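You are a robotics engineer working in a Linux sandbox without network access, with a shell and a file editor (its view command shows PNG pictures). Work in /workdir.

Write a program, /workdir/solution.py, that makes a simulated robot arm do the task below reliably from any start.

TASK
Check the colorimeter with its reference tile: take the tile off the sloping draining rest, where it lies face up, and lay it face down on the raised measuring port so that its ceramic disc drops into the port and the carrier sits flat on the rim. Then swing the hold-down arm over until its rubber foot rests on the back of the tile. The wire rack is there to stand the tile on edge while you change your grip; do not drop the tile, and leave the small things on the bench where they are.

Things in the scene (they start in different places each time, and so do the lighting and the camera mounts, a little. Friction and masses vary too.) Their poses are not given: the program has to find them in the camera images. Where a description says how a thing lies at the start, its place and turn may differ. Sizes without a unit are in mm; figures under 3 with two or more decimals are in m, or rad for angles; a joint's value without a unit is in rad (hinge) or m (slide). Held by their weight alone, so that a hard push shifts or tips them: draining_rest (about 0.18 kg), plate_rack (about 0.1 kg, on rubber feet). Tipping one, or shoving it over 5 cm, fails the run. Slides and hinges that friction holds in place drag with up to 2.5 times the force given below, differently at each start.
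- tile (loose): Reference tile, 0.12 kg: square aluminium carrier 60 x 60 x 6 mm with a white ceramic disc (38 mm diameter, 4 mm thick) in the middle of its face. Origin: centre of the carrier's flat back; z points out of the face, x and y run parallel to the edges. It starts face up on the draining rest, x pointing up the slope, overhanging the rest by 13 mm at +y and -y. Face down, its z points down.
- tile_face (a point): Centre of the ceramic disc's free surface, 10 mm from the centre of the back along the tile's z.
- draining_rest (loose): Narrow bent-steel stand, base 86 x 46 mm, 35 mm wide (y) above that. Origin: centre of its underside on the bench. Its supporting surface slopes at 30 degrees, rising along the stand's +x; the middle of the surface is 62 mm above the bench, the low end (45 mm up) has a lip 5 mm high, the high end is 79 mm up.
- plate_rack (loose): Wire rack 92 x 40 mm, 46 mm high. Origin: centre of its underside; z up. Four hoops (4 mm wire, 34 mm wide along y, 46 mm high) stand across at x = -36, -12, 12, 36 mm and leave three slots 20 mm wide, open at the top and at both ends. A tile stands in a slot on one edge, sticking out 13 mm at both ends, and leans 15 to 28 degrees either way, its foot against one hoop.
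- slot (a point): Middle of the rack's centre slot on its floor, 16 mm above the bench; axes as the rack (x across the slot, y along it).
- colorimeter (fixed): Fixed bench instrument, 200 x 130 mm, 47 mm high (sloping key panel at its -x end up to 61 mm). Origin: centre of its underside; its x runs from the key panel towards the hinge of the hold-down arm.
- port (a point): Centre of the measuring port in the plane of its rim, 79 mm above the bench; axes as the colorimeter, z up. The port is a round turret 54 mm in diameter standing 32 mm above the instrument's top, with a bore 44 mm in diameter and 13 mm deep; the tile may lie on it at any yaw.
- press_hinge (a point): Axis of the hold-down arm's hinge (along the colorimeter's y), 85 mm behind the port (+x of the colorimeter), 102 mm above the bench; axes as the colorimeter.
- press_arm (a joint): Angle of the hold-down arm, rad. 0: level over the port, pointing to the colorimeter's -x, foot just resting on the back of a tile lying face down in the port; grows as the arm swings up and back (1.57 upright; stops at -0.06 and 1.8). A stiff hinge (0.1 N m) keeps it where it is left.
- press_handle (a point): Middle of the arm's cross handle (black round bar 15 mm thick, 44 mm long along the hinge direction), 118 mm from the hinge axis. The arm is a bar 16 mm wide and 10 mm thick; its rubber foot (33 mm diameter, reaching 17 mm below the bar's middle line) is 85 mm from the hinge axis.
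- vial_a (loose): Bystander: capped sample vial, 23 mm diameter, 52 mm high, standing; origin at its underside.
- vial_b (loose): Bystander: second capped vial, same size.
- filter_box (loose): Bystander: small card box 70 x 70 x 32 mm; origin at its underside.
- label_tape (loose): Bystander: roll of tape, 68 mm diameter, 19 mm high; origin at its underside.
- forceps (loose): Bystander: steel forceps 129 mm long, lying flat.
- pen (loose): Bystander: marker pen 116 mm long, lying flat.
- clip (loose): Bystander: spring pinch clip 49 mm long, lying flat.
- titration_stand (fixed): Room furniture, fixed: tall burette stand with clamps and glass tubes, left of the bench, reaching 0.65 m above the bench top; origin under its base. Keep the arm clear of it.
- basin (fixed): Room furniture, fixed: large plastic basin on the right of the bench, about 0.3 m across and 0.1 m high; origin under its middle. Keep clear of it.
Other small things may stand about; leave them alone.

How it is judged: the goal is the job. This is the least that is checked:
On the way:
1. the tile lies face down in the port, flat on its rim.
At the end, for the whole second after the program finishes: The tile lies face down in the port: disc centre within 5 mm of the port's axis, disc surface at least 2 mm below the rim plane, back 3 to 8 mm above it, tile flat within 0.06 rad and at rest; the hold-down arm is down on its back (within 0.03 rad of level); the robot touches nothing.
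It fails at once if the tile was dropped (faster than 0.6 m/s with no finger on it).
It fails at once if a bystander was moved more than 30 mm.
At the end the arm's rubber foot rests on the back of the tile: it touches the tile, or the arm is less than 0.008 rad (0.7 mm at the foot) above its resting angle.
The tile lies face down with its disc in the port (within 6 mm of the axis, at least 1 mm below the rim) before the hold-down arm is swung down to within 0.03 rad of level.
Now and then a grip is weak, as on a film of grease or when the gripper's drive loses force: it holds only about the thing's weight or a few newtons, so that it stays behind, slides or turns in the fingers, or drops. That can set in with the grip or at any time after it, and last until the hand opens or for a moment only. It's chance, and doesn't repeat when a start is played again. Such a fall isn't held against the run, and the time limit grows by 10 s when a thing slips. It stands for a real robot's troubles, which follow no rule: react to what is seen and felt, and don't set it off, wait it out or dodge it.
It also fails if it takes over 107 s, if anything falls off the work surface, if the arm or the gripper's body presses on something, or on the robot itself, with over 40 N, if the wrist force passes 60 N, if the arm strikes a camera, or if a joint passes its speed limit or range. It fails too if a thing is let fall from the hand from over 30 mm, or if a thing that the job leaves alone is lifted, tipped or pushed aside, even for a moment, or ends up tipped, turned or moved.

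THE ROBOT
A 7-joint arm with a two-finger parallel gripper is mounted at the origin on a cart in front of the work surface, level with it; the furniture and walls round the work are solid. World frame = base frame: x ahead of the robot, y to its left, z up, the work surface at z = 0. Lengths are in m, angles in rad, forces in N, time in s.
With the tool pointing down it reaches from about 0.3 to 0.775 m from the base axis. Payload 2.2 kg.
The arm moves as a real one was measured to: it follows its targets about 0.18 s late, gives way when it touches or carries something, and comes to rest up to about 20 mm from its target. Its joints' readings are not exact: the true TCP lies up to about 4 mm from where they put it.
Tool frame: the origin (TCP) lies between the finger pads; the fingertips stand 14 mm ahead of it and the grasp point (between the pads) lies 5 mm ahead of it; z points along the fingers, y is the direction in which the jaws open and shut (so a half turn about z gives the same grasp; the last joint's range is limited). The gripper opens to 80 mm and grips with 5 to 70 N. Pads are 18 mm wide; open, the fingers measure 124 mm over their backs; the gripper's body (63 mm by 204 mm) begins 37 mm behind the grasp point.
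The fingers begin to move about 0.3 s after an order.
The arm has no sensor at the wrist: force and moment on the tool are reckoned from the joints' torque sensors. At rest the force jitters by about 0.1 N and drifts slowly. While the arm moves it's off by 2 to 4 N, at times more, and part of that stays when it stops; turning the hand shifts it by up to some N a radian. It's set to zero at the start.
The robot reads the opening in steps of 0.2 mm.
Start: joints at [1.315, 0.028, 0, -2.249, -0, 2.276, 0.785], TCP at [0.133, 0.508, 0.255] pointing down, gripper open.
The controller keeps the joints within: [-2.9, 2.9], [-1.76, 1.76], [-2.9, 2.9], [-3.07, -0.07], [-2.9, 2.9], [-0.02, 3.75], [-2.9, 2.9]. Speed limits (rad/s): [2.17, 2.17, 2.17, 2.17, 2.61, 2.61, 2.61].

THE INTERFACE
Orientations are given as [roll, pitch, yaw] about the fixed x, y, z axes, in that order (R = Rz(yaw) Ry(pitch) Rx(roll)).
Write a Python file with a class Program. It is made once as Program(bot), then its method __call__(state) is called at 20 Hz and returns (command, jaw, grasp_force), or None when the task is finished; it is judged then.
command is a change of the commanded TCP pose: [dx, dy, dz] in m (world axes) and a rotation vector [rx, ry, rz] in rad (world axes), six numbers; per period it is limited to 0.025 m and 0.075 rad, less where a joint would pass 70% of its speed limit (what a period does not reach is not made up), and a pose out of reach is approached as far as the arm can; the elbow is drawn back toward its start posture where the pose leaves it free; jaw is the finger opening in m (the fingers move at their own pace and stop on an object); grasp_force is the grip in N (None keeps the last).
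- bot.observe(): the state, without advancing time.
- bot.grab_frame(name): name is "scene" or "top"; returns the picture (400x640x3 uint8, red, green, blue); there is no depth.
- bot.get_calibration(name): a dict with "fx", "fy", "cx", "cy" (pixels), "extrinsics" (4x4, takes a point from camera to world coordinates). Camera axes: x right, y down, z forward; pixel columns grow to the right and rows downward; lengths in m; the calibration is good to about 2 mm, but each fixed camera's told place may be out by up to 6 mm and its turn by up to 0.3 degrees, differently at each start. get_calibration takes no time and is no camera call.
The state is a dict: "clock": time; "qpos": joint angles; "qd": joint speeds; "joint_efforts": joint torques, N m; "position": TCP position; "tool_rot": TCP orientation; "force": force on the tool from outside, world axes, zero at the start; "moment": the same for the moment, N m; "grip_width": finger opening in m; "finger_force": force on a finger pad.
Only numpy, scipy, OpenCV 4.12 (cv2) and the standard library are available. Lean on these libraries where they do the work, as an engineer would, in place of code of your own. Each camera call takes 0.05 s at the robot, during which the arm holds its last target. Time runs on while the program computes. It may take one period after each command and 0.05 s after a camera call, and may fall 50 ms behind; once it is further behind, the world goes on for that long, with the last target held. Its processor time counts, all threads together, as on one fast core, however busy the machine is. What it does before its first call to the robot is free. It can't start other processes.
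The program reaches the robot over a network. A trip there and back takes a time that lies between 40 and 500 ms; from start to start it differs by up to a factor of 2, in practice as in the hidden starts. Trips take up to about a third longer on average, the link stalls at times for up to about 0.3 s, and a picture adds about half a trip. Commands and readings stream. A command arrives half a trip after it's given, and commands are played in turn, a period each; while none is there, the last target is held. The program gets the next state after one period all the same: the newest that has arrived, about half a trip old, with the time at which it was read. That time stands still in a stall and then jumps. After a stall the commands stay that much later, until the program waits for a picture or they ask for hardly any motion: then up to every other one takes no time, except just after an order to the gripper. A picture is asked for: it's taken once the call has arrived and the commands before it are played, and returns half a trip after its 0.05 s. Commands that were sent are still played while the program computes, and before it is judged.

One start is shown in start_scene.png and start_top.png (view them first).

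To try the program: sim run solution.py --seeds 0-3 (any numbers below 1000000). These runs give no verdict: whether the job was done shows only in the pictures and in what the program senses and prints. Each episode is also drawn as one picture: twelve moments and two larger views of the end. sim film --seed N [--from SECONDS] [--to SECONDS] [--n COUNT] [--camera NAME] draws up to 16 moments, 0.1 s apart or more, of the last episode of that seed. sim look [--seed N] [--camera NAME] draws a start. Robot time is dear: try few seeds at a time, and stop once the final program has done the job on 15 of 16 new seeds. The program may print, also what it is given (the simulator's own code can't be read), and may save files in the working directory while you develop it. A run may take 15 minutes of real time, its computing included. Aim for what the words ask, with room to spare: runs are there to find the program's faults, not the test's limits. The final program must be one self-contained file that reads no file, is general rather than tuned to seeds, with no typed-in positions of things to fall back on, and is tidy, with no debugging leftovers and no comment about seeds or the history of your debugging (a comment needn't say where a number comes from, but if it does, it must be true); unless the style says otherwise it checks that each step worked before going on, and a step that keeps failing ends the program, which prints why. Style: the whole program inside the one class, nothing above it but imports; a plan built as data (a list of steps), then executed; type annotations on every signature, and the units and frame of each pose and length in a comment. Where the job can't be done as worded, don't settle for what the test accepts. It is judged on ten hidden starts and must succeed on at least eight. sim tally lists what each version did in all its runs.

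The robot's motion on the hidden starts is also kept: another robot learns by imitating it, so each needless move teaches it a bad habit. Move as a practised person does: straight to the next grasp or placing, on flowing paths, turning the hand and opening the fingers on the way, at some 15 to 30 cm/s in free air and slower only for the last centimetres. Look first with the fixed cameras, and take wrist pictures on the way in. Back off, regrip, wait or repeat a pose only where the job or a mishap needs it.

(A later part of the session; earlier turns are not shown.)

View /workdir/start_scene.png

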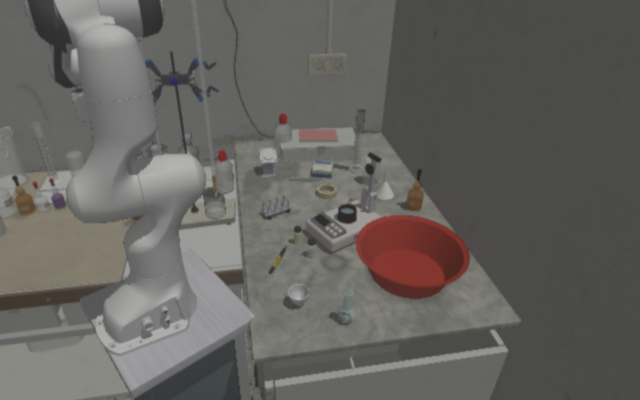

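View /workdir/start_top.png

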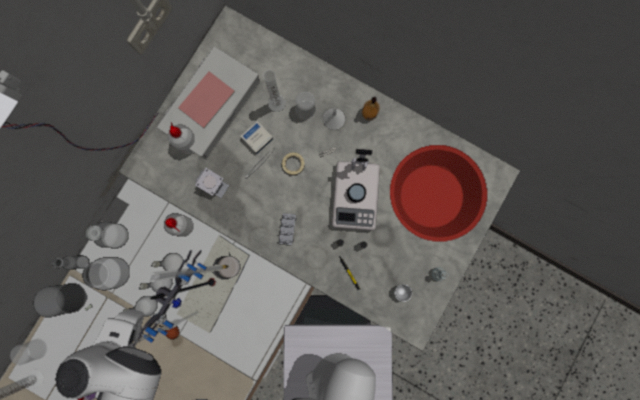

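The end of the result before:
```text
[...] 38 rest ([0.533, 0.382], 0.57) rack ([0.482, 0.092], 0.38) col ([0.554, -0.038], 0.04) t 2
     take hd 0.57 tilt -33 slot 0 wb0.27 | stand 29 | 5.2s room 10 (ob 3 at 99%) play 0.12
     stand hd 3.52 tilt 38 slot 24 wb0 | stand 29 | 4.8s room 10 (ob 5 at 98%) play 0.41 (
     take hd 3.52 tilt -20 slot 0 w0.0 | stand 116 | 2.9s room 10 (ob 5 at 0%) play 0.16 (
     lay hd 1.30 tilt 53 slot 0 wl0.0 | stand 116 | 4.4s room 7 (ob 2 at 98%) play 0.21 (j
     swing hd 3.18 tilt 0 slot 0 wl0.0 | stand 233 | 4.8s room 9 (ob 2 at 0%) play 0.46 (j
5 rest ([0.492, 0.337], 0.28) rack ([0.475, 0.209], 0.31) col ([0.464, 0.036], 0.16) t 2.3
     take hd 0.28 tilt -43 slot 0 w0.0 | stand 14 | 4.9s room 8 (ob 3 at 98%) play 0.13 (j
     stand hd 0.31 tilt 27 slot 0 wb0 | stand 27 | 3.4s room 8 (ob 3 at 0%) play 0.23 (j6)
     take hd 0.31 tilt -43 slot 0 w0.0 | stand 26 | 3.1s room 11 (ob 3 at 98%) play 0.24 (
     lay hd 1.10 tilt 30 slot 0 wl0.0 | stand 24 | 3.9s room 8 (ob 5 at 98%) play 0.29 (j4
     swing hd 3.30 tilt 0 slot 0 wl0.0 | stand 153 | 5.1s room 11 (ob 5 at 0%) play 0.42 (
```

```bash
cd /workdir; export OMP_NUM_THREADS=1 OPENBLAS_NUM_THREADS=1; python3 - <<'E'
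from ed import *
edit('''            (0.03, [(self.burette, (-10, 26, 400), (112, 2, 43), 3), (self.burette, (-10, 9, 400), (86, 10, 56), 4),
                    (self.burette, (63, 10, 325), (0, 0, 325), 7), (self.burette, (-82, 10, 325), (0, 0, 325), 7)]),
''','''            (0.03, [(self.burette, (-10, 26, 400), (112, 2, 43), 3),
                    (self.burette, (-10, 9, 400), (86, 10, 56), 4),
                    (self.burette, (63, 10, 325), (0, 0, 325), 7),
                    (self.burette, (-82, 10, 325), (0, 0, 325), 7)]),
''')
E
cat > t36.py <<'E'
from off import *
P=solution.Program(Bot(load(3)));P._survey()
def job(s):
    r=np.random.default_rng(s);U=r.uniform
    while 1:
        a=np.array([U(.45,.65),U(.16,.39)]);b=np.array([U(.39,.62),U(.07,.24)]);c=np.array([U(.45,.61),U(-.07,.07)])
        if np.hypot(*a)<.7 and np.linalg.norm(a-b)>.1 and b[1]-c[1]>.115 and a[1]-c[1]>.16: break
    P.rest=P._upright([*a,0],np.arctan2(a[1],a[0])+U(-.7,.45));P.rack=P._upright([*b,0],np.arctan2(b[1],b[0])+U(-.8,.55));P.colorimeter=P._upright([*c,0],U(-.15,.21));P.lever=U(1.48,1.75)
    P.stage=P.stage._replace(tile=P._pose(P.rest@P._tile_on_rest(),P._yaw(P.rest)));d='%d rest %s %.2f rack %s %.2f col %s'%(s,a.round(2),P._yaw(P.rest),b.round(2),P._yaw(P.rack),c.round(2))
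    try: plan=P._plan()
    except P.Failure: return d+' NO WAY'
    st=P.stage;q=P.joints;o=''
    for step in plan:
        x,y,af=P._ways(step,st);Q=[]
        for T in P._frame(P._timed(st.hand,x+y)): q=P._follow(q,T);Q.append(q)
        g=P._clearance(P._frames(np.array(Q)))[0];g[:40*(step is plan[0])]=1
        if step.action=='swing': g[len(P._timed(st.hand,x))-8:,-1]=1
        g=g.min(0)*1e3
        if g.min()<1 or g[0]<9: o+=' | %s %.1f %s%.2f %s'%(step.action,step.heading,step.avoid[:1],step.skew,g.round().astype(int))
        st=af
    return d+o if o else ''
for o in Pool(4).map(job,range(200)):
    if o: print(o)
E
python3 t36.py
```

```text
5 rest [0.53 0.17] 0.11 rack [0.4  0.24] 1.05 col [ 0.55 -0.04] | take 1.1 b0.00 [-12  18 239  36  23 128 166] | lay 1.4 0.00 [ 2 18 10 36 23  8 14]
15 rest [0.59 0.35] 0.66 rack [0.47 0.08] -0.17 col [ 0.54 -0.05] | stand 3.0 0.00 [27 19 97 16 16 -2 25] | take 3.0 0.00 [126  18  94 158  18  -1  24]
16 rest [0.56 0.26] 0.74 rack [0.41 0.13] 0.66 col [ 0.55 -0.07] NO WAY
28 rest [0.64 0.28] 0.47 rack [0.61 0.18] 0.25 col [0.47 0.07] NO WAY
31 rest [0.59 0.21] -0.34 rack [0.49 0.09] 0.52 col [ 0.5  -0.03] | stand 0.5 0.00 [ 96  18 118   9  23  -1   9] | take 0.5 l0.00 [ 85  17 117  27  23  -2  11] | lay -0.1 l0.00 [114  17  32  27  23  -2  10]
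34 rest [0.45 0.36] 0.99 rack [0.45 0.18] 0.80 col [0.53 0.04] NO WAY
35 rest [0.54 0.37] 1.02 rack [0.58 0.22] 0.05 col [ 0.58 -0.05] | take 1.0 b0.27 [  0  28 230  13  75 141 146] | stand 0.1 0.00 [  0  21 264  13  16 110 175]
38 rest [0.62 0.27] 0.56 rack [0.49 0.15] 0.41 col [ 0.47 -0.06] | lay 1.6 l0.00 [ 87  18  15 118  23   8 -11]
40 rest [0.61 0.2 ] 0.05 rack [0.42 0.13] 0.09 col [0.53 0.01] | stand 3.2 0.00 [ 78  17 176  17  23   1  60] | take 3.2 0.00 [ 77  18 176  53  23   1  40]
46 rest [0.63 0.18] 0.30 rack [0.45 0.18] 0.62 col [ 0.6  -0.06] NO WAY
51 rest [0.64 0.23] 0.57 rack [0.45 0.11] 0.43 col [ 0.58 -0.04] NO WAY
53 rest [0.61 0.32] 0.47 rack [0.62 0.2 ] 0.36 col [ 0.5  -0.03] NO WAY
55 rest [0.65 0.25] 0.02 rack [0.49 0.16] 0.31 col [ 0.46 -0.07] | lay 0.7 l0.00 [ 57  18  -1 105  23  13  17] | swing 3.2 l0.00 [235  51   1 285 148  13  30]
59 rest [0.57 0.35] -0.14 rack [0.42 0.13] 0.82 col [ 0.48 -0.05] NO WAY
61 rest [0.52 0.34] 1.02 rack [0.54 0.19] 0.82 col [0.52 0.07] | take 1.0 b0.27 [  2  28 230  10  62  85  26] | stand 0.8 0.00 [  1  22 227  10  16  24  13]
67 rest [0.51 0.24] 0.68 rack [0.41 0.23] 0.85 col [ 0.49 -0.07] | take 0.9 b0.00 [ -3  18 231  54  23 128 139] | lay 1.5 0.00 [ 3 18  0 54 23  8  6] | swing 3.3 l0.00 [246  51   0 218 198  10  15]
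69 rest [0.56 0.26] 0.84 rack [0.39 0.19] 0.62 col [0.58 0.03] NO WAY
75 rest [0.62 0.2 ] 0.73 rack [0.43 0.2 ] 0.75 col [ 0.57 -0.01] NO WAY
76 rest [0.56 0.38] 0.27 rack [0.44 0.13] -0.14 col [ 0.48 -0.06] | lay 0.6 l0.00 [114  18 -11 152  23  12  11] | swing 3.1 l0.00 [232  51  -9 344 126  13  23]
79 rest [0.63 0.18] 0.12 rack [0.6  0.08] -0.17 col [ 0.46 -0.05] | stand 3.0 0.00 [123  17 117   0  18  18  23]
80 rest [0.6  0.16] 0.30 rack [0.4  0.17] 0.65 col [ 0.54 -0.04] NO WAY
89 rest [0.63 0.22] -0.06 rack [0.6 0.1] -0.23 col [ 0.57 -0.02] | stand -0.2 0.00 [ 43  17 144  14  23   0  56] | take -0.2 l0.00 [ 45  18 136  21  23   0   3] | lay 1.4 0.00 [169  18  14  21  23   1  14]
91 rest [0.51 0.37] 0.94 rack [0.48 0.17] 0.18 col [0.48 0.05] | take 0.9 b0.27 [ -7  28 230  10 102  98   5] | stand 3.3 b0.00 [ -7  22 204  10  16  -6  -7] | take 3.3 l0.00 [ 29  18 205  73  16  -4  -6] | lay 1.0 l0.00 [39 18 62 79 23 -3 20]
92 rest [0.46 0.16] 0.21 rack [0.54 0.08] -0.08 col [ 0.47 -0.04] | stand -0.1 0.00 [106  18 118   0  23  -6  27] | take -0.1 0.00 [127  17 111   2  14  -6 -12] | lay 0.0 l0.00 [145  17  24  13  14  -6  -9]
93 rest [0.48 0.32] 0.96 rack [0.59 0.23] -0.37 col [ 0.49 -0.04] | take 1.0 b0.27 [  1  28 228   5  30 138 107] | stand -0.4 0.00 [  0  22 281   5  16 137 166]
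95 rest [0.56 0.37] 0.07 rack [0.44 0.13] 0.55 col [ 0.52 -0.  ] NO WAY
102 rest [0.48 0.29] 0.87 rack [0.58 0.12] 0.17 col [ 0.56 -0.01] | take 0.2 0.00 [104  17 155  65  17  -7  -9] | lay -0.1 l0.00 [131  17  38  91  22  -7  -9]
103 rest [0.54 0.38] 0.98 rack [0.46 0.09] 0.27 col [ 0.49 -0.06] | take 1.0 b0.27 [  0  28 230  13 122 153 108] | stand 3.4 b0.00 [  0  21 133  13  16  23  43] | lay 0.5 l0.00 [105  18  -6 181  23  13  15] | swing 3.1 l0.00 [233  51  -4 330  85  13  25]
108 rest [0.62 0.31] 0.30 rack [0.42 0.13] 0.71 col [ 0.49 -0.06] NO WAY
112 rest [0.62 0.22] 0.76 rack [0.46 0.19] 0.67 col [0.46 0.05] NO WAY
122 rest [0.51 0.35] 0.89 rack [0.46 0.21] 0.34 col [0.46 0.04] | take 0.9 b0.27 [  7  28 229   7  80 103   5] | stand 3.5 b0.00 [  7  22 240   8  16  36  30]
124 rest [0.61 0.34] 0.02 rack [0.61 0.2 ] 0.31 col [0.55 0.06] NO WAY
126 rest [0.45 0.38] 0.94 rack [0.41 0.24] 1.00 col [ 0.47 -0.06] NO WAY
127 rest [0.64 0.26] 0.10 rack [0.57 0.12] 0.59 col [ 0.54 -0.01] NO WAY
141 rest [0.47 0.35] 1.07 rack [0.53 0.11] -0.21 col [ 0.49 -0.05] NO WAY
148 rest [0.58 0.29] 0.75 rack [0.56 0.18] -0.19 col [0.51 0.06] | stand -0.2 0.00 [ 27  17 230  11  23  -1  33] | take -0.2 0.00 [ 37  18 219  17  23   0  -9] | lay 1.3 0.00 [79 18 67 18 23  0 11]
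149 rest [0.55 0.39] 1.01 rack [0.55 0.15] 0.46 col [ 0.59 -0.05] | take 1.0 b0.27 [  0  28 230  13  94 145 151] | stand 3.6 0.00 [  1  21 205  13  16  64 102]
151 rest [0.57 0.26] -0.25 rack [0.43 0.24] 1.05 col [0.56 0.06] NO WAY
154 rest [0.57 0.31] 0.41 rack [0.44 0.1 ] 0.62 col [ 0.6  -0.06] NO WAY
159 rest [0.61 0.29] 0.90 rack [0.47 0.12] 0.67 col [ 0.61 -0.02] NO WAY
163 rest [0.53 0.23] 0.75 rack [0.41 0.19] 0.90 col [ 0.6  -0.04] | take 0.9 b0.00 [  9  18 225  58  23 105 201]
165 rest [0.47 0.39] 0.77 rack [0.62 0.23] 0.29 col [0.55 0.07] | take 0.8 b0.27 [ -7  28 229   7  70  79  23] | stand 3.4 b0.00 [ -9  22 266   8  16  15  13]
169 rest [0.55 0.34] 0.75 rack [0.5  0.19] 0.53 col [ 0.48 -0.04] | lay 1.0 l0.00 [56 18  0 57 23  8 10]
183 rest [0.62 0.24] 0.75 rack [0.47 0.16] 0.79 col [ 0.6  -0.02] NO WAY
189 rest [0.53 0.38] 0.99 rack [0.59 0.23] 0.54 col [0.48 0.05] | take 1.0 b0.27 [ -8  28 230  13  69 100   1] | stand 0.5 b0.00 [ -9  21 260  13  16  44  34]
190 rest [0.57 0.38] 0.44 rack [0.54 0.12] -0.50 col [ 0.47 -0.  ] | take -0.5 0.00 [ 14  18 153 110  18  13 -12] | lay 1.7 l0.00 [ 71  18  41 142  23   8  -1]
199 rest [0.48 0.38] 1.07 rack [0.58 0.11] -0.16 col [ 0.61 -0.02] NO WAY
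```

```bash
cd /workdir; export OMP_NUM_THREADS=1 OPENBLAS_NUM_THREADS=1; python3 - <<'E'
from ed import *
edit('np.pi / 2 if flat else np.pi, 1.8)','np.pi / 2 if flat else np.pi, 3.8)','held[:8]','held[:12]')
edit("    except P.Failure: return d+' NO WAY'","""    except P.Failure:
        R=[(0.,[],P.stage,P.joints)];n=[]
        for a in('take','stand','take','lay','swing'): R=P._extend(R[:30],a);n.append(len(R))
        return d+' NO WAY %s'%n""",fn='t36.py')
E
time python3 t36.py
```

```text
5 rest [0.53 0.17] 0.11 rack [0.4  0.24] 1.05 col [ 0.55 -0.04] | take 4.2 b0.00 [ -8  18 222  36  23 116 153] | lay 2.4 b0.00 [ 3 18 53 36 23  8 22]
15 rest [0.59 0.35] 0.66 rack [0.47 0.08] -0.17 col [ 0.54 -0.05] | stand -0.2 0.00 [ 29  19 102  16  14  -1  29]
28 rest [0.64 0.28] 0.47 rack [0.61 0.18] 0.25 col [0.47 0.07] NO WAY [2, 0, 0, 0, 0]
31 rest [0.59 0.21] -0.34 rack [0.49 0.09] 0.52 col [ 0.5  -0.03] | stand 0.5 0.00 [ 64  17 163  17  23  -1  11] | take 0.5 0.00 [106  18 127  21  23   0   5] | lay 2.1 l0.00 [100  18  90  78  23   0   5]
34 rest [0.45 0.36] 0.99 rack [0.45 0.18] 0.80 col [0.53 0.04] NO WAY [0, 0, 0, 0, 0]
35 rest [0.54 0.37] 1.02 rack [0.58 0.22] 0.05 col [ 0.58 -0.05] | take 1.0 b0.27 [  0  28 230  13  75 141 146] | stand 0.1 0.00 [  0  21 264  13  16 110 175]
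53 rest [0.61 0.32] 0.47 rack [0.62 0.2 ] 0.36 col [ 0.5  -0.03] NO WAY [2, 0, 0, 0, 0]
61 rest [0.52 0.34] 1.02 rack [0.54 0.19] 0.82 col [0.52 0.07] | take 1.0 b0.27 [  2  28 230  10  62  85  26] | stand 0.8 0.00 [  1  22 227  10  16  24  13]
67 rest [0.51 0.24] 0.68 rack [0.41 0.23] 0.85 col [ 0.49 -0.07] | take 4.0 0.00 [  3  18 247  54  23 128 168] | lay 2.1 0.00 [ 5 18 55 54 23  8 14]
79 rest [0.63 0.18] 0.12 rack [0.6  0.08] -0.17 col [ 0.46 -0.05] | stand -0.2 0.00 [112  17 117   0  18  18  23]
89 rest [0.63 0.22] -0.06 rack [0.6 0.1] -0.23 col [ 0.57 -0.02] | stand 2.9 0.00 [ 42  17 144  14  23   0  56] | take 2.9 0.00 [ 43  18 136  21  23   0   5] | lay 2.0 0.00 [98 18 82 21 23  1 14]
91 rest [0.51 0.37] 0.94 rack [0.48 0.17] 0.18 col [0.48 0.05] | take 0.9 b0.27 [ -7  28 230  10 102  98   5] | stand 3.3 b0.00 [ -7  22 204  10  16  -6  -7] | take 3.3 l0.00 [ 29  18 205  73  16  -4  -6] | lay 1.0 l0.00 [39 18 62 79 23 -3 20]
92 rest [0.46 0.16] 0.21 rack [0.54 0.08] -0.08 col [ 0.47 -0.04] | stand 3.1 0.00 [108  18 118   0  23  -6  27] | take 3.1 l0.00 [ 88  18 112   2  23  -6  -9] | lay 1.6 0.00 [143  18  86  13  23  -6  -6]
93 rest [0.48 0.32] 0.96 rack [0.59 0.23] -0.37 col [ 0.49 -0.04] | take 1.0 b0.27 [  1  28 228   5  30 138 107] | stand -0.4 0.00 [  0  22 281   5  16 137 166]
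102 rest [0.48 0.29] 0.87 rack [0.58 0.12] 0.17 col [ 0.56 -0.01] | take 3.3 l0.00 [ 82  18 152  60  16  -7  -7] | lay 2.1 0.00 [30 18 97 86 23 -7 -2]
103 rest [0.54 0.38] 0.98 rack [0.46 0.09] 0.27 col [ 0.49 -0.06] | take 1.0 b0.27 [  0  28 230  13 122 153 108] | stand 3.4 b0.00 [  0  21 133  13  16  23  43]
112 rest [0.62 0.22] 0.76 rack [0.46 0.19] 0.67 col [0.46 0.05] | take 0.8 l0.00 [  3  34 240  17  86 111  35]
124 rest [0.61 0.34] 0.02 rack [0.61 0.2 ] 0.31 col [0.55 0.06] NO WAY [2, 0, 0, 0, 0]
126 rest [0.45 0.38] 0.94 rack [0.41 0.24] 1.00 col [ 0.47 -0.06] NO WAY [0, 0, 0, 0, 0]
141 rest [0.47 0.35] 1.07 rack [0.53 0.11] -0.21 col [ 0.49 -0.05] NO WAY [0, 0, 0, 0, 0]
148 rest [0.58 0.29] 0.75 rack [0.56 0.18] -0.19 col [0.51 0.06] | stand 3.0 0.00 [ 31  17 230  11  23  -1  33] | take 3.0 0.00 [ 37  18 219  17  23   0  -9] | lay 2.0 0.00 [ 64  18 177  18  23   0  11]
149 rest [0.55 0.39] 1.01 rack [0.55 0.15] 0.46 col [ 0.59 -0.05] | take 1.0 b0.27 [  0  28 230  13  94 145 151] | stand 3.6 0.00 [  1  21 205  13  16  64 102]
151 rest [0.57 0.26] -0.25 rack [0.43 0.24] 1.05 col [0.56 0.06] | take 4.2 b0.00 [ -4  18 225  62  23  26  91] | lay 2.2 b0.00 [ -4  18 155  55  23   8  22]
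165 rest [0.47 0.39] 0.77 rack [0.62 0.23] 0.29 col [0.55 0.07] | take 0.8 b0.27 [ -7  28 229   7  70  79  23] | stand 3.4 b0.00 [ -9  22 266   8  16  15  13]
189 rest [0.53 0.38] 0.99 rack [0.59 0.23] 0.54 col [0.48 0.05] | take 1.0 b0.27 [ -8  28 230  13  69 100   1] | stand 0.5 b0.00 [ -9  21 260  13  16  44  34]
190 rest [0.57 0.38] 0.44 rack [0.54 0.12] -0.50 col [ 0.47 -0.  ] | take 2.6 0.00 [ 14  18 160 112  20  13 -12]
199 rest [0.48 0.38] 1.07 rack [0.58 0.11] -0.16 col [ 0.61 -0.02] NO WAY [0, 0, 0, 0, 0]

real	2m6.243s
user	7m50.437s
sys	0m0.927s
```

```bash
cd /workdir; export OMP_NUM_THREADS=1 OPENBLAS_NUM_THREADS=1; python3 - <<'E'
from ed import *
edit('[-48, -43, -38, -33, -27, -20, 0, 20, 27, 33, 38, 43, 48]','[-48, -43, -38, -33, -28, -24, -20, 0, 20, 24, 28, 33, 38, 43, 48]')
E
python3 off.py '[*range(24),38]' > off.log; awk '/rest/{printf "\n%s t%s:",$1,$NF;next}{for(i=1;i<=NF;i++){if($i=="room")r=$(i+1); if($i=="stand"&&$(i-1)=="|"){g=$(i+1);t=$(i+3)}; if($i=="vmax")v=$(i+1)}; printf " [%s %s %s g%s r%s %s]",$3,$5,$8,g,r,t}' off.log; sed -i 's/range(200)/[28,53,124]/' t36.py; echo; python3 t36.py
```

```text

0 t2.09: [0.20 -20 w0.0 g30 r17 4.8s] [3.35 50 wb0 g41 r16 4.7s] [3.35 -20 w0.0 g28 r17 3.2s] [0.65 53 w0.0 g56 r12 4.8s] [3.17 0 wl0.0 g186 r13 5.3s]
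1 t1.60: [0.47 -33 wb0.27 g26 r10 5.2s] [3.95 38 wb0 g27 r10 5.2s] [0.81 20 w0.0 g53 r16 4.5s] [2.13 -53 w0.0 g58 r8 3.8s] [-0.07 0 wl0.0 g156 r10 5.1s]
2 t2.55: [3.51 38 w0.0 g45 r9 6.8s] [2.65 -32 w0.0 g33 r9 3.1s] [2.65 20 w0.0 g54 r11 2.8s] [2.28 -53 w0.0 g86 r8 3.8s] [0.08 0 wl0.0 g81 r10 5.2s]
3 t1.93: [3.55 38 w0.0 g71 r9 6.8s] [-0.15 -32 w0.0 g69 r9 5.2s] [-0.15 20 w0.0 g123 r13 2.8s] [2.40 -53 w0.0 g138 r8 4.7s] [0.20 0 wl0.0 g172 r10 5.0s]
4 t1.99: [2.91 24 w0.0 g64 r15 6.2s] [-0.33 -46 w0.0 g38 r15 4.7s] [-0.33 20 w0.0 g56 r17 3.1s] [2.50 -53 w0.0 g79 r12 5.0s] [-0.01 0 wl0.0 g105 r13 5.5s]
5 t1.67: [3.42 43 w0.0 g31 r8 6.7s] [3.45 -27 wb0 g30 r8 3.4s] [3.45 38 w0.0 g25 r15 3.0s] [2.36 -35 wl0.0 g43 r8 3.9s] [0.16 0 wl0.0 g110 r11 5.1s]
6 t2.42: [0.04 -38 wb0 g35 r9 5.1s] [-0.20 32 wb0 g34 r9 3.4s] [-0.20 -33 w0.0 g41 r13 3.0s] [-0.18 40 w0.0 g88 r13 3.8s] [0.14 0 w0.0 g117 r13 3.9s]
7 t1.13: [0.42 -48 w0.0 g38 r7 4.8s] [0.47 22 w0.0 g32 r7 3.1s] [0.47 -38 w0.0 g68 r6 2.9s] [0.06 35 w0.0 g84 r7 3.8s] [0.06 0 w0.0 g170 r13 4.0s]
8 t1.31: [3.80 24 w0.0 g43 r15 7.0s] [-0.18 -46 wb0 g31 r13 5.4s] [-0.18 20 w0.0 g72 r12 3.1s] [2.21 -53 wl0.0 g94 r8 4.5s] [0.01 0 wl0.0 g100 r10 5.0s]
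9 t1.37: [0.77 -33 w0.0 g28 r11 4.5s] [0.26 37 w0.0 g33 r11 3.1s] [0.26 -28 w0.0 g76 r18 3.0s] [1.39 45 wl0.0 g77 r8 4.1s] [3.28 0 wl0.0 g207 r10 4.8s]
10 t1.52: [-0.10 -33 w0.0 g66 r11 4.9s] [0.86 37 w0.0 g35 r11 3.1s] [0.86 -20 w0.0 g22 r18 2.9s] [1.13 53 w0.0 g28 r8 3.8s] [3.33 0 wl0.0 g247 r10 5.0s]
11 t1.80: [-0.46 -38 w0.0 g84 r9 4.6s] [-0.12 32 w0.0 g94 r9 3.1s] [-0.12 -33 w0.0 g103 r15 3.0s] [-0.17 40 w0.0 g168 r13 3.8s] [0.14 0 w0.0 g181 r13 4.0s]
12 t2.19: [0.24 -33 w0.0 g44 r11 4.5s] [-0.10 37 w0.0 g33 r11 3.1s] [-0.10 -38 w0.0 g34 r17 3.2s] [-0.61 35 w0.0 g133 r13 3.8s] [0.02 0 w0.0 g134 r13 3.9s]
13 t1.69: [2.85 24 w0.0 g74 r15 6.2s] [-0.33 -46 w0.0 g54 r12 4.7s] [-0.33 20 w0.0 g67 r14 3.1s] [2.21 -53 w0.0 g87 r8 4.7s] [0.01 0 wl0.0 g179 r9 5.1s]
14 t2.32: [3.49 33 w0.0 g84 r11 6.8s] [0.21 -37 w0.0 g83 r9 4.8s] [0.21 20 w0.0 g134 r8 2.9s] [2.24 -53 wl0.0 g132 r8 4.2s] [0.04 0 wl0.0 g146 r10 5.0s]
15 t1.65: [2.76 24 w0.0 g82 r15 6.1s] [0.34 -46 w0.0 g36 r14 4.0s] [0.34 20 w0.0 g66 r16 3.1s] [2.37 -53 wl0.0 g86 r8 4.2s] [0.17 0 wl0.0 g101 r10 5.1s]
16 t1.05: [0.20 -24 w0.0 g70 r15 4.5s] [3.72 46 w0.0 g54 r15 5.0s] [0.58 48 w0.0 g75 r14 4.5s] [3.03 -25 w0.0 g137 r13 4.6s] [3.35 0 w0.0 g209 r13 3.7s]
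17 t1.64: [3.45 28 w0.0 g42 r13 6.7s] [0.22 -42 wb0 g28 r13 4.7s] [0.22 20 w0.0 g62 r18 3.0s] [2.39 -53 w0.0 g83 r12 4.4s] [-0.13 0 wl0.0 g149 r13 5.4s]
18 t1.79: [0.10 -28 w0.0 g40 r13 4.9s] [0.43 42 w0.0 g65 r13 3.1s] [0.43 -24 w0.0 g119 r12 3.1s] [-0.76 49 w0.0 g36 r12 3.8s] [-0.13 0 w0.0 g36 r13 4.2s]
19 t2.39: [3.60 33 wb0.2 g28 r9 6.8s] [0.04 -38 w0.0 g27 r9 5.0s] [0.04 20 w0.0 g112 r16 2.9s] [2.28 -53 wl0.0 g121 r8 4.4s] [0.08 0 wl0.0 g154 r10 5.1s]
20 t1.85: [3.35 38 w0.0 g84 r9 6.6s] [0.27 -32 w0.0 g21 r9 4.5s] [0.27 20 w0.0 g38 r18 2.8s] [2.35 -53 w0.0 g76 r8 4.2s] [0.15 0 wl0.0 g153 r10 5.2s]
21 t1.65: [-0.29 -38 w0.0 g62 r9 4.7s] [-0.12 32 w0.0 g36 r9 3.1s] [-0.12 -33 w0.0 g39 r18 3.0s] [1.05 40 wl0.0 g84 r8 3.9s] [3.25 0 wl0.0 g208 r10 5.0s]
22 t1.14: [-0.01 -48 w0.0 g78 r7 4.8s] [0.16 22 w0.0 g34 r7 3.1s] [0.16 -48 w0.0 g24 r14 3.1s] [-0.18 25 w0.0 g78 r13 3.9s] [0.14 0 w0.0 g210 r13 3.7s]
23 t1.69: [-0.03 -43 wl0.0 g37 r8 4.7s] [3.30 27 w0.0 g49 r8 4.8s] [3.30 -24 w0.0 g94 r18 2.7s] [0.93 49 wl0.0 g40 r7 4.6s] [3.13 0 wl0.0 g141 r10 5.1s]
38 t2.10: [3.71 28 wb0.27 g24 r12 6.8s] [0.38 -43 w0.0 g24 r9 4.7s] [0.38 20 w0.0 g104 r10 3.0s] [2.24 -53 w0.0 g113 r8 4.0s] [0.04 0 wl0.0 g143 r10 5.1s]
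28 rest [0.64 0.28] 0.47 rack [0.61 0.18] 0.25 col [0.47 0.07] NO WAY [2, 0, 0, 0, 0]
53 rest [0.61 0.32] 0.47 rack [0.62 0.2 ] 0.36 col [ 0.5  -0.03] NO WAY [3, 0, 0, 0, 0]
124 rest [0.61 0.34] 0.02 rack [0.61 0.2 ] 0.31 col [0.55 0.06] NO WAY [4, 0, 0, 0, 0]
```

```bash
cd /workdir; export OMP_NUM_THREADS=1 OPENBLAS_NUM_THREADS=1; python3 - <<'E'
from ed import *
edit('''        grown = [(route[0] + cost + self._dislike(step, after), route[1] + [step], after, joints)
''','''        # The hand is turned half round for a grip only where nothing else will do.
        turns = abs(track[length - 1, :, 6] - track[0, :, 6])
        costs += 10 * (turns > 2.2) * [step.action == "take" for _, step in trials]
        grown = [(route[0] + cost + self._dislike(step, after), route[1] + [step], after, joints)
''')
E
python3 off.py '[*range(24),38]' > off.log; awk '/rest/{printf "\n%s t%s:",$1,$NF;next}{for(i=1;i<=NF;i++){if($i=="room")r=$(i+1); if($i=="stand"&&$(i-1)=="|"){g=$(i+1);t=$(i+3)}; if($i=="vmax")v=$(i+1)}; printf " [%s %s %s g%s r%s %s]",$3,$5,$8,g,r,t}' off.log; sed -i 's/\[28,53,124\]/range(200)/' t36.py; echo; python3 t36.py | cut -c1-170
```

```text

0 t2.22: [0.20 -20 w0.0 g30 r17 4.8s] [3.35 50 wb0 g41 r16 4.7s] [3.35 -20 w0.0 g28 r17 3.2s] [0.65 53 w0.0 g56 r12 4.8s] [3.17 0 wl0.0 g186 r13 5.3s]
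1 t2.57: [0.47 -33 wb0.27 g26 r10 5.2s] [3.95 38 wb0 g27 r10 5.2s] [0.81 20 w0.0 g53 r16 4.5s] [2.13 -53 w0.0 g58 r8 3.8s] [-0.07 0 wl0.0 g156 r10 5.1s]
2 t2.61: [0.37 -38 w0.0 g30 r9 4.8s] [2.65 32 wb0 g30 r9 3.9s] [2.65 -20 w0.0 g46 r14 2.8s] [0.71 53 wl0.0 g62 r12 4.2s] [3.22 0 wl0.0 g172 r13 5.5s]
3 t2.04: [0.41 -43 w0.0 g46 r8 4.8s] [-0.15 27 w0.0 g70 r8 3.1s] [-0.15 -33 w0.0 g119 r11 2.9s] [-0.43 40 w0.0 g127 r11 3.8s] [0.20 0 w0.0 g129 r13 3.9s]
4 t2.10: [-0.23 -24 w0.0 g59 r15 5.0s] [2.81 46 w0.0 g69 r15 4.5s] [2.81 -20 w0.0 g63 r17 3.1s] [1.25 53 wl0.0 g76 r8 3.8s] [3.13 0 wl0.0 g191 r10 4.9s]
5 t1.84: [0.28 -43 w0.0 g14 r8 4.9s] [0.31 27 wb0 g27 r8 3.4s] [0.31 -43 w0.0 g26 r11 3.1s] [1.10 30 wl0.0 g24 r8 3.9s] [3.30 0 wl0.0 g153 r11 5.1s]
6 t2.44: [0.04 -38 wb0 g35 r9 5.1s] [-0.20 32 wb0 g34 r9 3.4s] [-0.20 -33 w0.0 g41 r13 3.0s] [-0.18 40 w0.0 g88 r13 3.8s] [0.14 0 w0.0 g117 r13 3.9s]
7 t1.55: [0.42 -48 w0.0 g38 r7 4.8s] [0.47 22 w0.0 g32 r7 3.1s] [0.47 -38 w0.0 g68 r6 2.9s] [0.06 35 w0.0 g84 r7 3.8s] [0.06 0 w0.0 g170 r13 4.0s]
8 t1.39: [0.66 -24 w0.0 g29 r15 5.0s] [2.96 46 w0.0 g25 r13 3.9s] [2.96 -20 w0.0 g78 r12 3.1s] [0.32 53 wl0.0 g95 r13 4.8s] [3.15 0 wl0.0 g194 r13 5.6s]
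9 t2.19: [0.77 -33 w0.0 g28 r11 4.5s] [0.26 37 w0.0 g33 r11 3.1s] [0.26 -28 w0.0 g76 r18 3.0s] [1.39 45 wl0.0 g77 r8 4.1s] [3.28 0 wl0.0 g207 r10 4.8s]
10 t1.68: [-0.10 -33 w0.0 g66 r11 4.9s] [0.86 37 w0.0 g35 r11 3.1s] [0.86 -20 w0.0 g22 r18 2.9s] [1.13 53 w0.0 g28 r8 3.8s] [3.33 0 wl0.0 g247 r10 5.0s]
11 t1.97: [-0.46 -38 w0.0 g84 r9 4.6s] [-0.12 32 w0.0 g94 r9 3.1s] [-0.12 -33 w0.0 g103 r15 3.0s] [-0.17 40 w0.0 g168 r13 3.8s] [0.14 0 w0.0 g181 r13 4.0s]
12 t2.05: [0.24 -33 w0.0 g44 r11 4.5s] [-0.10 37 w0.0 g33 r11 3.1s] [-0.10 -38 w0.0 g34 r17 3.2s] [-0.61 35 w0.0 g133 r13 3.8s] [0.02 0 w0.0 g134 r13 3.9s]
13 t1.30: [-0.29 -24 w0.0 g69 r15 5.0s] [2.81 46 w0.0 g89 r12 4.6s] [2.81 -28 w0.0 g75 r14 3.2s] [1.26 45 wl0.0 g87 r7 3.8s] [3.15 0 wl0.0 g265 r9 4.8s]
14 t1.73: [0.35 -48 w0.0 g64 r7 4.9s] [0.21 22 w0.0 g94 r7 3.1s] [0.21 -38 w0.0 g139 r8 2.9s] [-0.27 35 wl0.0 g150 r8 3.9s] [0.04 0 w0.0 g174 r13 3.8s]
15 t1.70: [-0.38 -28 w0.0 g76 r13 4.7s] [3.48 42 w0.0 g61 r13 5.3s] [3.48 -20 w0.0 g71 r18 3.0s] [0.49 53 wl0.0 g89 r13 5.1s] [3.32 0 wl0.0 g191 r13 5.6s]
16 t1.06: [0.20 -24 w0.0 g70 r15 4.5s] [3.72 46 w0.0 g54 r15 5.0s] [0.58 48 w0.0 g75 r14 4.5s] [3.03 -25 w0.0 g137 r13 4.6s] [3.35 0 w0.0 g209 r13 3.7s]
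17 t1.24: [0.31 -24 w0.0 g21 r15 4.8s] [3.36 46 wb0 g29 r15 4.5s] [3.36 -24 w0.0 g68 r18 3.2s] [1.13 49 wl0.0 g89 r8 4.4s] [3.01 0 wl0.0 g235 r10 4.8s]
18 t1.50: [0.10 -28 w0.0 g40 r13 4.9s] [0.43 42 w0.0 g65 r13 3.1s] [0.43 -24 w0.0 g119 r12 3.1s] [-0.76 49 w0.0 g36 r12 3.8s] [-0.13 0 w0.0 g36 r13 4.2s]
19 t1.50: [0.46 -33 wb0.2 g23 r9 5.2s] [3.18 38 wb0 g23 r9 4.5s] [3.18 -24 w0.0 g115 r17 3.0s] [1.34 49 wl0.0 g124 r8 4.0s] [3.22 0 wl0.0 g243 r10 4.8s]
20 t1.20: [0.21 -20 w0.0 g59 r17 4.7s] [3.42 50 w0.0 g47 r17 4.7s] [3.42 -20 w0.0 g43 r18 3.2s] [1.41 53 wl0.0 g78 r5 4.2s] [3.29 0 wl0.0 g240 r7 4.9s]
21 t1.36: [-0.29 -38 w0.0 g62 r9 4.7s] [-0.12 32 w0.0 g36 r9 3.1s] [-0.12 -33 w0.0 g39 r18 3.0s] [1.05 40 wl0.0 g84 r8 3.9s] [3.25 0 wl0.0 g208 r10 5.0s]
22 t2.10: [-0.01 -48 w0.0 g78 r7 4.8s] [0.16 22 w0.0 g34 r7 3.1s] [0.16 -48 w0.0 g24 r14 3.1s] [-0.18 25 w0.0 g78 r13 3.9s] [0.14 0 w0.0 g210 r13 3.7s]
23 t2.49: [-0.03 -43 wl0.0 g37 r8 4.7s] [3.30 27 w0.0 g49 r8 4.8s] [3.30 -24 w0.0 g94 r18 2.7s] [0.93 49 wl0.0 g40 r7 4.6s] [3.13 0 wl0.0 g141 r10 5.1s]
38 t1.86: [0.57 -33 wb0.27 g29 r10 5.2s] [3.52 38 wb0 g29 r10 4.8s] [0.38 24 wl0.0 g117 r10 4.5s] [2.24 -49 wl0.0 g102 r8 4.0s] [0.04 0 wl0.0 g150 r10 5.1s]
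5 rest [0.53 0.17] 0.11 rack [0.4  0.24] 1.05 col [ 0.55 -0.04] | take 1.1 b0.00 [-12  18 239  36  23 128 166] | lay -0.8 b0.00 [ 1 18 53 36 23  8 22]
22 rest [0.55 0.24] 0.13 rack [0.44 0.21] 0.87 col [ 0.52 -0.06] | take 0.9 b0.00 [  9  18 225  51  23  99 135]
28 rest [0.64 0.28] 0.47 rack [0.61 0.18] 0.25 col [0.47 0.07] NO WAY [2, 0, 0, 0, 0]
31 rest [0.59 0.21] -0.34 rack [0.49 0.09] 0.52 col [ 0.5  -0.03] | stand 3.7 l0.00 [ 84  17 163  17  23  -1  11] | take 0.5 l0.00 [109  18 127  21  23   0   5] | lay 2.1
34 rest [0.45 0.36] 0.99 rack [0.45 0.18] 0.80 col [0.53 0.04] NO WAY [0, 0, 0, 0, 0]
35 rest [0.54 0.37] 1.02 rack [0.58 0.22] 0.05 col [ 0.58 -0.05] | take 1.0 b0.27 [  2  28 230  12  75 140 146] | stand 0.1 0.00 [  1  21 264  12  16 111 175]
53 rest [0.61 0.32] 0.47 rack [0.62 0.2 ] 0.36 col [ 0.5  -0.03] NO WAY [3, 0, 0, 0, 0]
61 rest [0.52 0.34] 1.02 rack [0.54 0.19] 0.82 col [0.52 0.07] | take 1.0 b0.27 [  2  28 230  10  62  85  26] | stand 0.8 0.00 [  1  22 227  10  16  24  13]
67 rest [0.51 0.24] 0.68 rack [0.41 0.23] 0.85 col [ 0.49 -0.07] | take 4.0 0.00 [  3  18 247  54  23 128 168] | lay 2.1 0.00 [ 5 18 55 54 23  8 14]
89 rest [0.63 0.22] -0.06 rack [0.6 0.1] -0.23 col [ 0.57 -0.02] | stand -0.2 0.00 [ 47  17 144  13  23   0  55] | take -0.2 l0.00 [ 48  18 136  21  23   0   3] | lay 1.4
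91 rest [0.51 0.37] 0.94 rack [0.48 0.17] 0.18 col [0.48 0.05] | take 0.9 b0.27 [ -7  28 230  10 102  98   5] | stand 3.3 b0.00 [ -7  22 204  10  16  -6  -7] | take 3.3 0
92 rest [0.46 0.16] 0.21 rack [0.54 0.08] -0.08 col [ 0.47 -0.04] | stand -0.1 0.00 [106  18 118   0  23  -6  27] | take -0.1 l0.00 [ 87  18 112   2  23  -6  -9] | lay 1.
93 rest [0.48 0.32] 0.96 rack [0.59 0.23] -0.37 col [ 0.49 -0.04] | take 1.0 b0.27 [  1  28 228   5  30 138 107] | stand -0.4 0.00 [  0  22 273   5  16 131 159]
102 rest [0.48 0.29] 0.87 rack [0.58 0.12] 0.17 col [ 0.56 -0.01] | take 0.2 0.00 [104  17 155  65  17  -7  -9] | lay -0.1 l0.00 [131  17  38  91  22  -7  -9]
103 rest [0.54 0.38] 0.98 rack [0.46 0.09] 0.27 col [ 0.49 -0.06] | take 1.0 b0.27 [  2  28 230  12 122 153 108] | stand 3.4 b0.00 [  1  21 132  12  16  23  43]
112 rest [0.62 0.22] 0.76 rack [0.46 0.19] 0.67 col [0.46 0.05] | take 0.8 l0.00 [  3  35 240  15  86 111  35]
122 rest [0.51 0.35] 0.89 rack [0.46 0.21] 0.34 col [0.46 0.04] | take 0.9 b0.27 [  7  28 229   7  80 103   5] | stand 3.5 b0.00 [  7  22 235   8  16  31  31]
124 rest [0.61 0.34] 0.02 rack [0.61 0.2 ] 0.31 col [0.55 0.06] NO WAY [4, 0, 0, 0, 0]
126 rest [0.45 0.38] 0.94 rack [0.41 0.24] 1.00 col [ 0.47 -0.06] NO WAY [0, 0, 0, 0, 0]
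141 rest [0.47 0.35] 1.07 rack [0.53 0.11] -0.21 col [ 0.49 -0.05] NO WAY [0, 0, 0, 0, 0]
148 rest [0.58 0.29] 0.75 rack [0.56 0.18] -0.19 col [0.51 0.06] | stand -0.2 0.00 [ 27  17 230  11  23  -1  33] | take -0.2 0.00 [ 37  18 219  17  23   0  -9] | lay 1.3 
149 rest [0.55 0.39] 1.01 rack [0.55 0.15] 0.46 col [ 0.59 -0.05] | take 1.0 b0.27 [  0  28 230  14  95 145 152] | stand 3.6 0.00 [ -1  21 191  14  16  52 100]
151 rest [0.57 0.26] -0.25 rack [0.43 0.24] 1.05 col [0.56 0.06] | take 4.2 b0.00 [ -4  18 225  62  23  26  91] | lay 2.2 b0.00 [ -4  18 155  55  23   8  22]
163 rest [0.53 0.23] 0.75 rack [0.41 0.19] 0.90 col [ 0.6  -0.04] | take 0.9 b0.00 [  9  18 225  58  23 105 201]
165 rest [0.47 0.39] 0.77 rack [0.62 0.23] 0.29 col [0.55 0.07] | take 0.8 b0.27 [ -7  28 229   7  70  79  23] | stand 3.4 b0.00 [ -9  22 266   8  16  15  13]
189 rest [0.53 0.38] 0.99 rack [0.59 0.23] 0.54 col [0.48 0.05] | take 1.0 b0.27 [ -6  28 230  12  69 100   1] | stand 0.5 b0.00 [ -7  21 260  12  16  46  35]
190 rest [0.57 0.38] 0.44 rack [0.54 0.12] -0.50 col [ 0.47 -0.  ] | take 2.6 0.00 [ 18  18 156 113  20  13 -12]
198 rest [0.58 0.33] -0.17 rack [0.51 0.1 ] -0.42 col [ 0.51 -0.06] | lay 0.8 0.00 [169  18  -1 126  23   8  21] | swing 3.0 l0.00 [239  51   1 296 103  10  23]
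199 rest [0.48 0.38] 1.07 rack [0.58 0.11] -0.16 col [ 0.61 -0.02] NO WAY [0, 0, 0, 0, 0]
```

```bash
cd /workdir; export OMP_NUM_THREADS=1 OPENBLAS_NUM_THREADS=1; cat > t37.py <<'E'
from off import *
for s in (16,38):
    P=solution.Program(Bot(load(s)));P._survey();R=[(0.,[],P.stage,P.joints)]
    for a,n in zip(('take','stand','take','lay','swing'),(1,12,6,10,8)):
        R=P._extend(R[:n],a);print(s,a)
        for r in R[:5]: print('    %.1f'%r[0],[(round(float(x.heading),2),round(np.degrees(x.tilt).item())) for x in r[1]],r[3].round(1))
E
python3 t37.py
```

```text
16 take
    3.3 [(0.2, -20)] [ 0.3  0.6 -0.  -1.9  0.1  2.2  0.8]
    3.4 [(0.2, -24)] [ 0.3  0.6 -0.  -1.9  0.1  2.1  0.8]
    3.5 [(0.2, -28)] [ 0.3  0.6 -0.  -1.8  0.1  2.   0.8]
    4.2 [(0.2, -33)] [ 0.3  0.7 -0.  -1.7  0.1  1.8  0.8]
    4.7 [(0.2, -38)] [ 0.3  0.8  0.  -1.6  0.1  1.7  0.9]
16 stand
    8.3 [(0.2, -24), (3.72, 0)] [ 0.3  0.6  0.1 -2.  -0.2  1.8 -2.5]
    8.7 [(0.2, -24), (3.72, 0)] [ 0.3  0.6  0.1 -1.9 -0.2  1.8 -2.5]
    8.8 [(0.2, -24), (3.72, 0)] [ 0.3  0.5  0.1 -2.1 -0.2  1.9 -2.5]
    10.7 [(0.2, -48), (0.58, 0)] [-0.2  0.4  0.4 -2.7 -0.   3.5  0.4]
    12.9 [(0.2, -48), (0.58, 0)] [-0.3  0.4  0.5 -2.8  0.1  3.5  0.3]
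16 take
    12.5 [(0.2, -24), (3.72, 0), (0.58, 33)] [ 0.5  0.3 -0.2 -2.5  2.5  2.8 -1.9]
    12.5 [(0.2, -24), (3.72, 0), (0.58, 28)] [ 0.7  0.3 -0.3 -2.5  2.4  2.9 -1.7]
    12.6 [(0.2, -24), (3.72, 0), (0.58, 24)] [ 0.7  0.3 -0.3 -2.5  2.2  3.  -1.5]
    12.6 [(0.2, -24), (3.72, 0), (0.58, 20)] [ 0.6  0.3 -0.2 -2.5  2.   3.  -1.3]
    12.7 [(0.2, -24), (3.72, 0), (0.58, 38)] [ 0.4  0.3 -0.1 -2.6  2.6  2.7 -2.1]
16 lay
    20.3 [(0.2, -24), (3.72, 0), (0.58, 48), (2.72, 0)] [ 0.4  0.5 -0.4 -2.4 -0.2  3.2 -1.6]
    20.4 [(0.2, -24), (3.72, 0), (0.58, 48), (3.03, 0)] [ 0.1  0.5 -0.1 -2.4 -0.1  3.3 -2.2]
    22.3 [(0.2, -24), (3.72, 0), (0.58, 48), (2.41, 0)] [ 0.5  0.5 -0.6 -2.3 -0.5  3.  -1.1]
    23.0 [(0.2, -24), (3.72, 0), (0.58, 38), (3.35, 0)] [-0.4  0.6  0.3 -2.4 -0.2  3.5 -2.5]
    24.6 [(0.2, -24), (3.72, 0), (0.58, 20), (2.09, 0)] [ 0.6  0.6 -0.5 -2.2 -1.4  2.5  0.2]
16 swing
    23.6 [(0.2, -24), (3.72, 0), (0.58, 48), (3.03, 0), (3.35, 0)] [-0.1  0.3  0.  -2.2 -0.   2.6 -2.6]
    24.2 [(0.2, -24), (3.72, 0), (0.58, 48), (2.72, 0), (3.35, 0)] [-0.1  0.3  0.  -2.2 -0.   2.6 -2.6]
    24.9 [(0.2, -24), (3.72, 0), (0.58, 48), (2.72, 0), (0.21, 0)] [ 0.1  0.3 -0.1 -2.2  0.1  2.6  0.5]
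    25.8 [(0.2, -24), (3.72, 0), (0.58, 48), (2.41, 0), (0.21, 0)] [ 0.   0.3 -0.1 -2.2  0.1  2.6  0.5]
    26.7 [(0.2, -24), (3.72, 0), (0.58, 48), (3.03, 0), (0.21, 0)] [ 0.1  0.3 -0.2 -2.2  0.1  2.6  0.5]
38 take
    12.8 [(0.57, -28)] [ 0.5  1.   0.1 -1.2  0.1  1.7  0.9]
    13.1 [(0.57, -33)] [ 0.5  1.1  0.1 -1.1  0.1  1.6  0.9]
    15.3 [(0.57, -28)] [ 0.5  1.   0.1 -1.2  0.1  1.7  0.9]
    16.3 [(0.57, -33)] [ 0.5  1.1  0.1 -1.   0.1  1.5  0.9]
    17.4 [(0.57, -24)] [ 0.5  0.9  0.1 -1.3  0.1  1.9  0.9]
38 stand
    18.6 [(0.57, -33), (3.52, 0)] [ 0.2  0.7  0.1 -1.7 -0.1  1.8 -2.4]
    23.1 [(0.57, -33), (3.52, 0)] [ 0.2  0.7  0.1 -1.9 -0.1  1.8 -2.4]
    29.4 [(3.71, 28), (0.38, 0)] [ 0.4  0.8 -0.2 -1.7 -0.   1.7  0.6]
    31.3 [(0.57, -28), (3.52, 0)] [ 0.2  0.7  0.1 -1.9 -0.1  1.8 -2.4]
    34.5 [(3.71, 33), (0.38, 0)] [ 0.4  0.7 -0.2 -1.9  0.   1.9  0.6]
38 take
    22.7 [(0.57, -33), (3.52, 0), (3.52, -20)] [-0.   0.5  0.2 -2.5  0.   3.3 -2.6]
    23.0 [(0.57, -33), (3.52, 0), (0.38, 24)] [ 0.5  0.5 -0.2 -2.3  1.9  3.1 -1.1]
    23.1 [(0.57, -33), (3.52, 0), (0.38, 28)] [ 0.7  0.5 -0.4 -2.3  2.1  3.  -1.3]
    25.0 [(0.57, -33), (3.52, 0), (0.38, 33)] [ 0.7  0.5 -0.4 -2.3  2.4  2.9 -1.5]
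    25.2 [(0.57, -33), (3.52, 0), (3.52, -24)] [-0.1  0.5  0.2 -2.5  0.   3.4 -2.6]
38 lay
    30.8 [(0.57, -33), (3.52, 0), (0.38, 28), (2.55, 0)] [-0.   0.4 -0.  -2.3 -2.1  2.7  0.2]
    31.0 [(0.57, -33), (3.52, 0), (0.38, 24), (2.24, 0)] [ 0.4  0.5 -0.3 -2.3 -1.7  2.6  0.2]
    32.2 [(0.57, -33), (3.52, 0), (0.38, 24), (1.93, 0)] [ 0.6  0.5 -0.5 -2.2 -1.2  2.5  0.1]
    34.5 [(0.57, -33), (3.52, 0), (3.52, -20), (1.3, 0)] [-0.6  0.6  0.3 -2.1  1.1  2.2 -1.7]
    34.6 [(0.57, -33), (3.52, 0), (3.52, -20), (0.98, 0)] [-0.5  0.5  0.2 -2.2  1.5  2.4 -1.8]
38 swing
    34.0 [(0.57, -33), (3.52, 0), (0.38, 24), (2.24, 0), (0.04, 0)] [-0.   0.3 -0.1 -2.3  0.   2.6  0.6]
    34.6 [(0.57, -33), (3.52, 0), (0.38, 28), (2.55, 0), (0.04, 0)] [-0.1  0.3 -0.  -2.3  0.   2.6  0.7]
    35.0 [(0.57, -33), (3.52, 0), (0.38, 24), (1.93, 0), (0.04, 0)] [-0.   0.3 -0.1 -2.3  0.   2.6  0.6]
    37.1 [(0.57, -33), (3.52, 0), (3.52, -20), (1.3, 0), (3.18, 0)] [-0.1  0.3  0.1 -2.3 -0.   2.6 -2.4]
    37.4 [(0.57, -33), (3.52, 0), (3.52, -20), (0.98, 0), (3.18, 0)] [-0.1  0.3  0.  -2.3 -0.   2.6 -2.5]
```

```bash
cd /workdir; export OMP_NUM_THREADS=1 OPENBLAS_NUM_THREADS=1; python3 - <<'E'
from ed import *
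edit('''        turns = abs(track[length - 1, :, 6] - track[0, :, 6])
        costs += 10 * (turns > 2.2) * [step.action == "take" for _, step in trials]
''','''        costs += [10 * (step.action == "take" and abs(step.heading - self._start(route[2])[3]) > 1.8)
                  for route, step in trials]
''','''        start = stage.leave[-1][0] if stage.leave else stage.hand
        return stage.leave + self._detour(step.avoid, start, approach[0][0]) + approach, final, after
''','''        detour = self._detour(step.avoid, self._start(stage), approach[0][0])
        return stage.leave + detour + approach, final, after

    @staticmethod
    def _start(stage: Stage) -> np.ndarray:
        """Pose (world) of the hand once it has got clear of its last place."""
        return stage.leave[-1][0] if stage.leave else stage.hand
''','''        start = stage.leave[-1][0] if stage.leave else stage.hand

''','''        start = self._start(stage)

''')
E
python3 off.py '[*range(24),38]' > off.log; awk '/rest/{printf "\n%s t%s:",$1,$NF;next}{for(i=1;i<=NF;i++){if($i=="room")r=$(i+1); if($i=="stand"&&$(i-1)=="|"){g=$(i+1);t=$(i+3)}; if($i=="vmax")v=$(i+1)}; printf " [%s %s %s g%s r%s]",$3,$5,$8,g,r}' off.log | egrep '^(1|16|38|5|17) '; grep -c swing off.log; sim run solution.py --seeds 100-107
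```

```text
1 t1.34: [0.47 -38 wb0.27 g37 r7] [0.81 33 wb0 g37 r8] [0.81 -48 w0.0 g41 r16] [-0.69 25 w0.0 g37 r13] [-0.07 0 w0.0 g177 r13]
5 t2.03: [0.28 -43 w0.0 g14 r8] [0.31 27 wb0 g27 r8] [0.31 -43 w0.0 g26 r11] [1.10 30 wl0.0 g24 r8] [3.30 0 wl0.0 g153 r11]
16 t1.00: [0.20 -48 w0.0 g75 r7] [0.58 22 w0.0 g64 r7] [0.58 -43 w0.0 g62 r17] [-0.11 30 w0.0 g67 r13] [0.21 0 w0.0 g199 r13]
17 t1.04: [0.31 -24 w0.0 g21 r15] [3.36 46 wb0 g29 r15] [3.36 -24 w0.0 g68 r18] [1.13 49 wl0.0 g89 r8] [3.01 0 wl0.0 g235 r10]
38 t1.26: [0.57 -33 wb0.27 g29 r10] [3.52 38 wb0 g29 r10] [3.52 -20 w0.0 g116 r10] [1.30 53 wl0.0 g116 r7] [3.18 0 wl0.0 g233 r9]
25
seed 100: ran (36.34 s, 1.78 s of it while the program computed)
  peaks (forces smoothed over 0.04 s; joint_speed as a share of its limit): {'wrist_N': 8.28, 'joint_speed': 0.65}
  printed:
    Done: the tile is in the port and the hold-down arm is on it.
seed 101: ran (42.12 s, 1.76 s of it while the program computed)
  peaks (forces smoothed over 0.04 s; joint_speed as a share of its limit): {'wrist_N': 7.59, 'joint_speed': 0.64}
  printed:
    Done: the tile is in the port and the hold-down arm is on it.
seed 102: ran (46.43 s, 3.21 s of it while the program computed)
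  peaks (forces smoothed over 0.04 s; joint_speed as a share of its limit): {'wrist_N': 5.5, 'joint_speed': 0.6}
  printed:
    Try 1 failed at 'stand': the tile slipped out of the fingers.
    Done: the tile is in the port and the hold-down arm is on it.
seed 103: ran (12.85 s, 5.91 s of it while the program computed)
  peaks (forces smoothed over 0.04 s; joint_speed as a share of its limit): {'wrist_N': 0.84, 'joint_speed': 0.14}
  printed:
    Try 1 failed at 'plan': there is no way to do the job within reach and clear of things.
    Try 2 failed at 'plan': there is no way to do the job within reach and clear of things.
    Try 3 failed at 'plan': there is no way to do the job within reach and clear of things.
    Try 4 failed at 'plan': there is no way to do the job within reach and clear of things.
    Try 5 failed at 'plan': there is no way to do the job within reach and clear of things.
    Try 6 failed at 'plan': there is no way to do the job within reach and clear of things.
    Stopped: 6 tries have failed.
seed 104: ran (40.69 s, 1.62 s of it while the program computed)
  peaks (forces smoothed over 0.04 s; joint_speed as a share of its limit): {'wrist_N': 8.45, 'joint_speed': 0.63}
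  printed:
    Done: the tile is in the port and the hold-down arm is on it.
seed 105: ran (40.61 s, 1.83 s of it while the program computed)
  peaks (forces smoothed over 0.04 s; joint_speed as a share of its limit): {'wrist_N': 12.44, 'joint_speed': 0.62}
  printed:
    Done: the tile is in the port and the hold-down arm is on it.
seed 106: ran (37.0 s, 2.01 s of it while the program computed)
  peaks (forces smoothed over 0.04 s; joint_speed as a share of its limit): {'wrist_N': 8.5, 'joint_speed': 0.64}
  printed:
    Done: the tile is in the port and the hold-down arm is on it.
seed 107: ran (40.03 s, 1.84 s of it while the program computed)
  peaks (forces smoothed over 0.04 s; joint_speed as a share of its limit): {'wrist_N': 6.48, 'joint_speed': 0.62}
  printed:
    Done: the tile is in the port and the hold-down arm is on it.
seed 100 drawn, picture: /workdir/pics/film_61_100.png
seed 101 drawn, picture: /workdir/pics/film_61_101.png
seed 102 drawn, picture: /workdir/pics/film_61_102.png
seed 103 drawn, picture: /workdir/pics/film_61_103.png
seed 104 drawn, picture: /workdir/pics/film_61_104.png
seed 105 drawn, picture: /workdir/pics/film_61_105.png
seed 106 drawn, picture: /workdir/pics/film_61_106.png
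seed 107 drawn, picture: /workdir/pics/film_61_107.png
8 run
```

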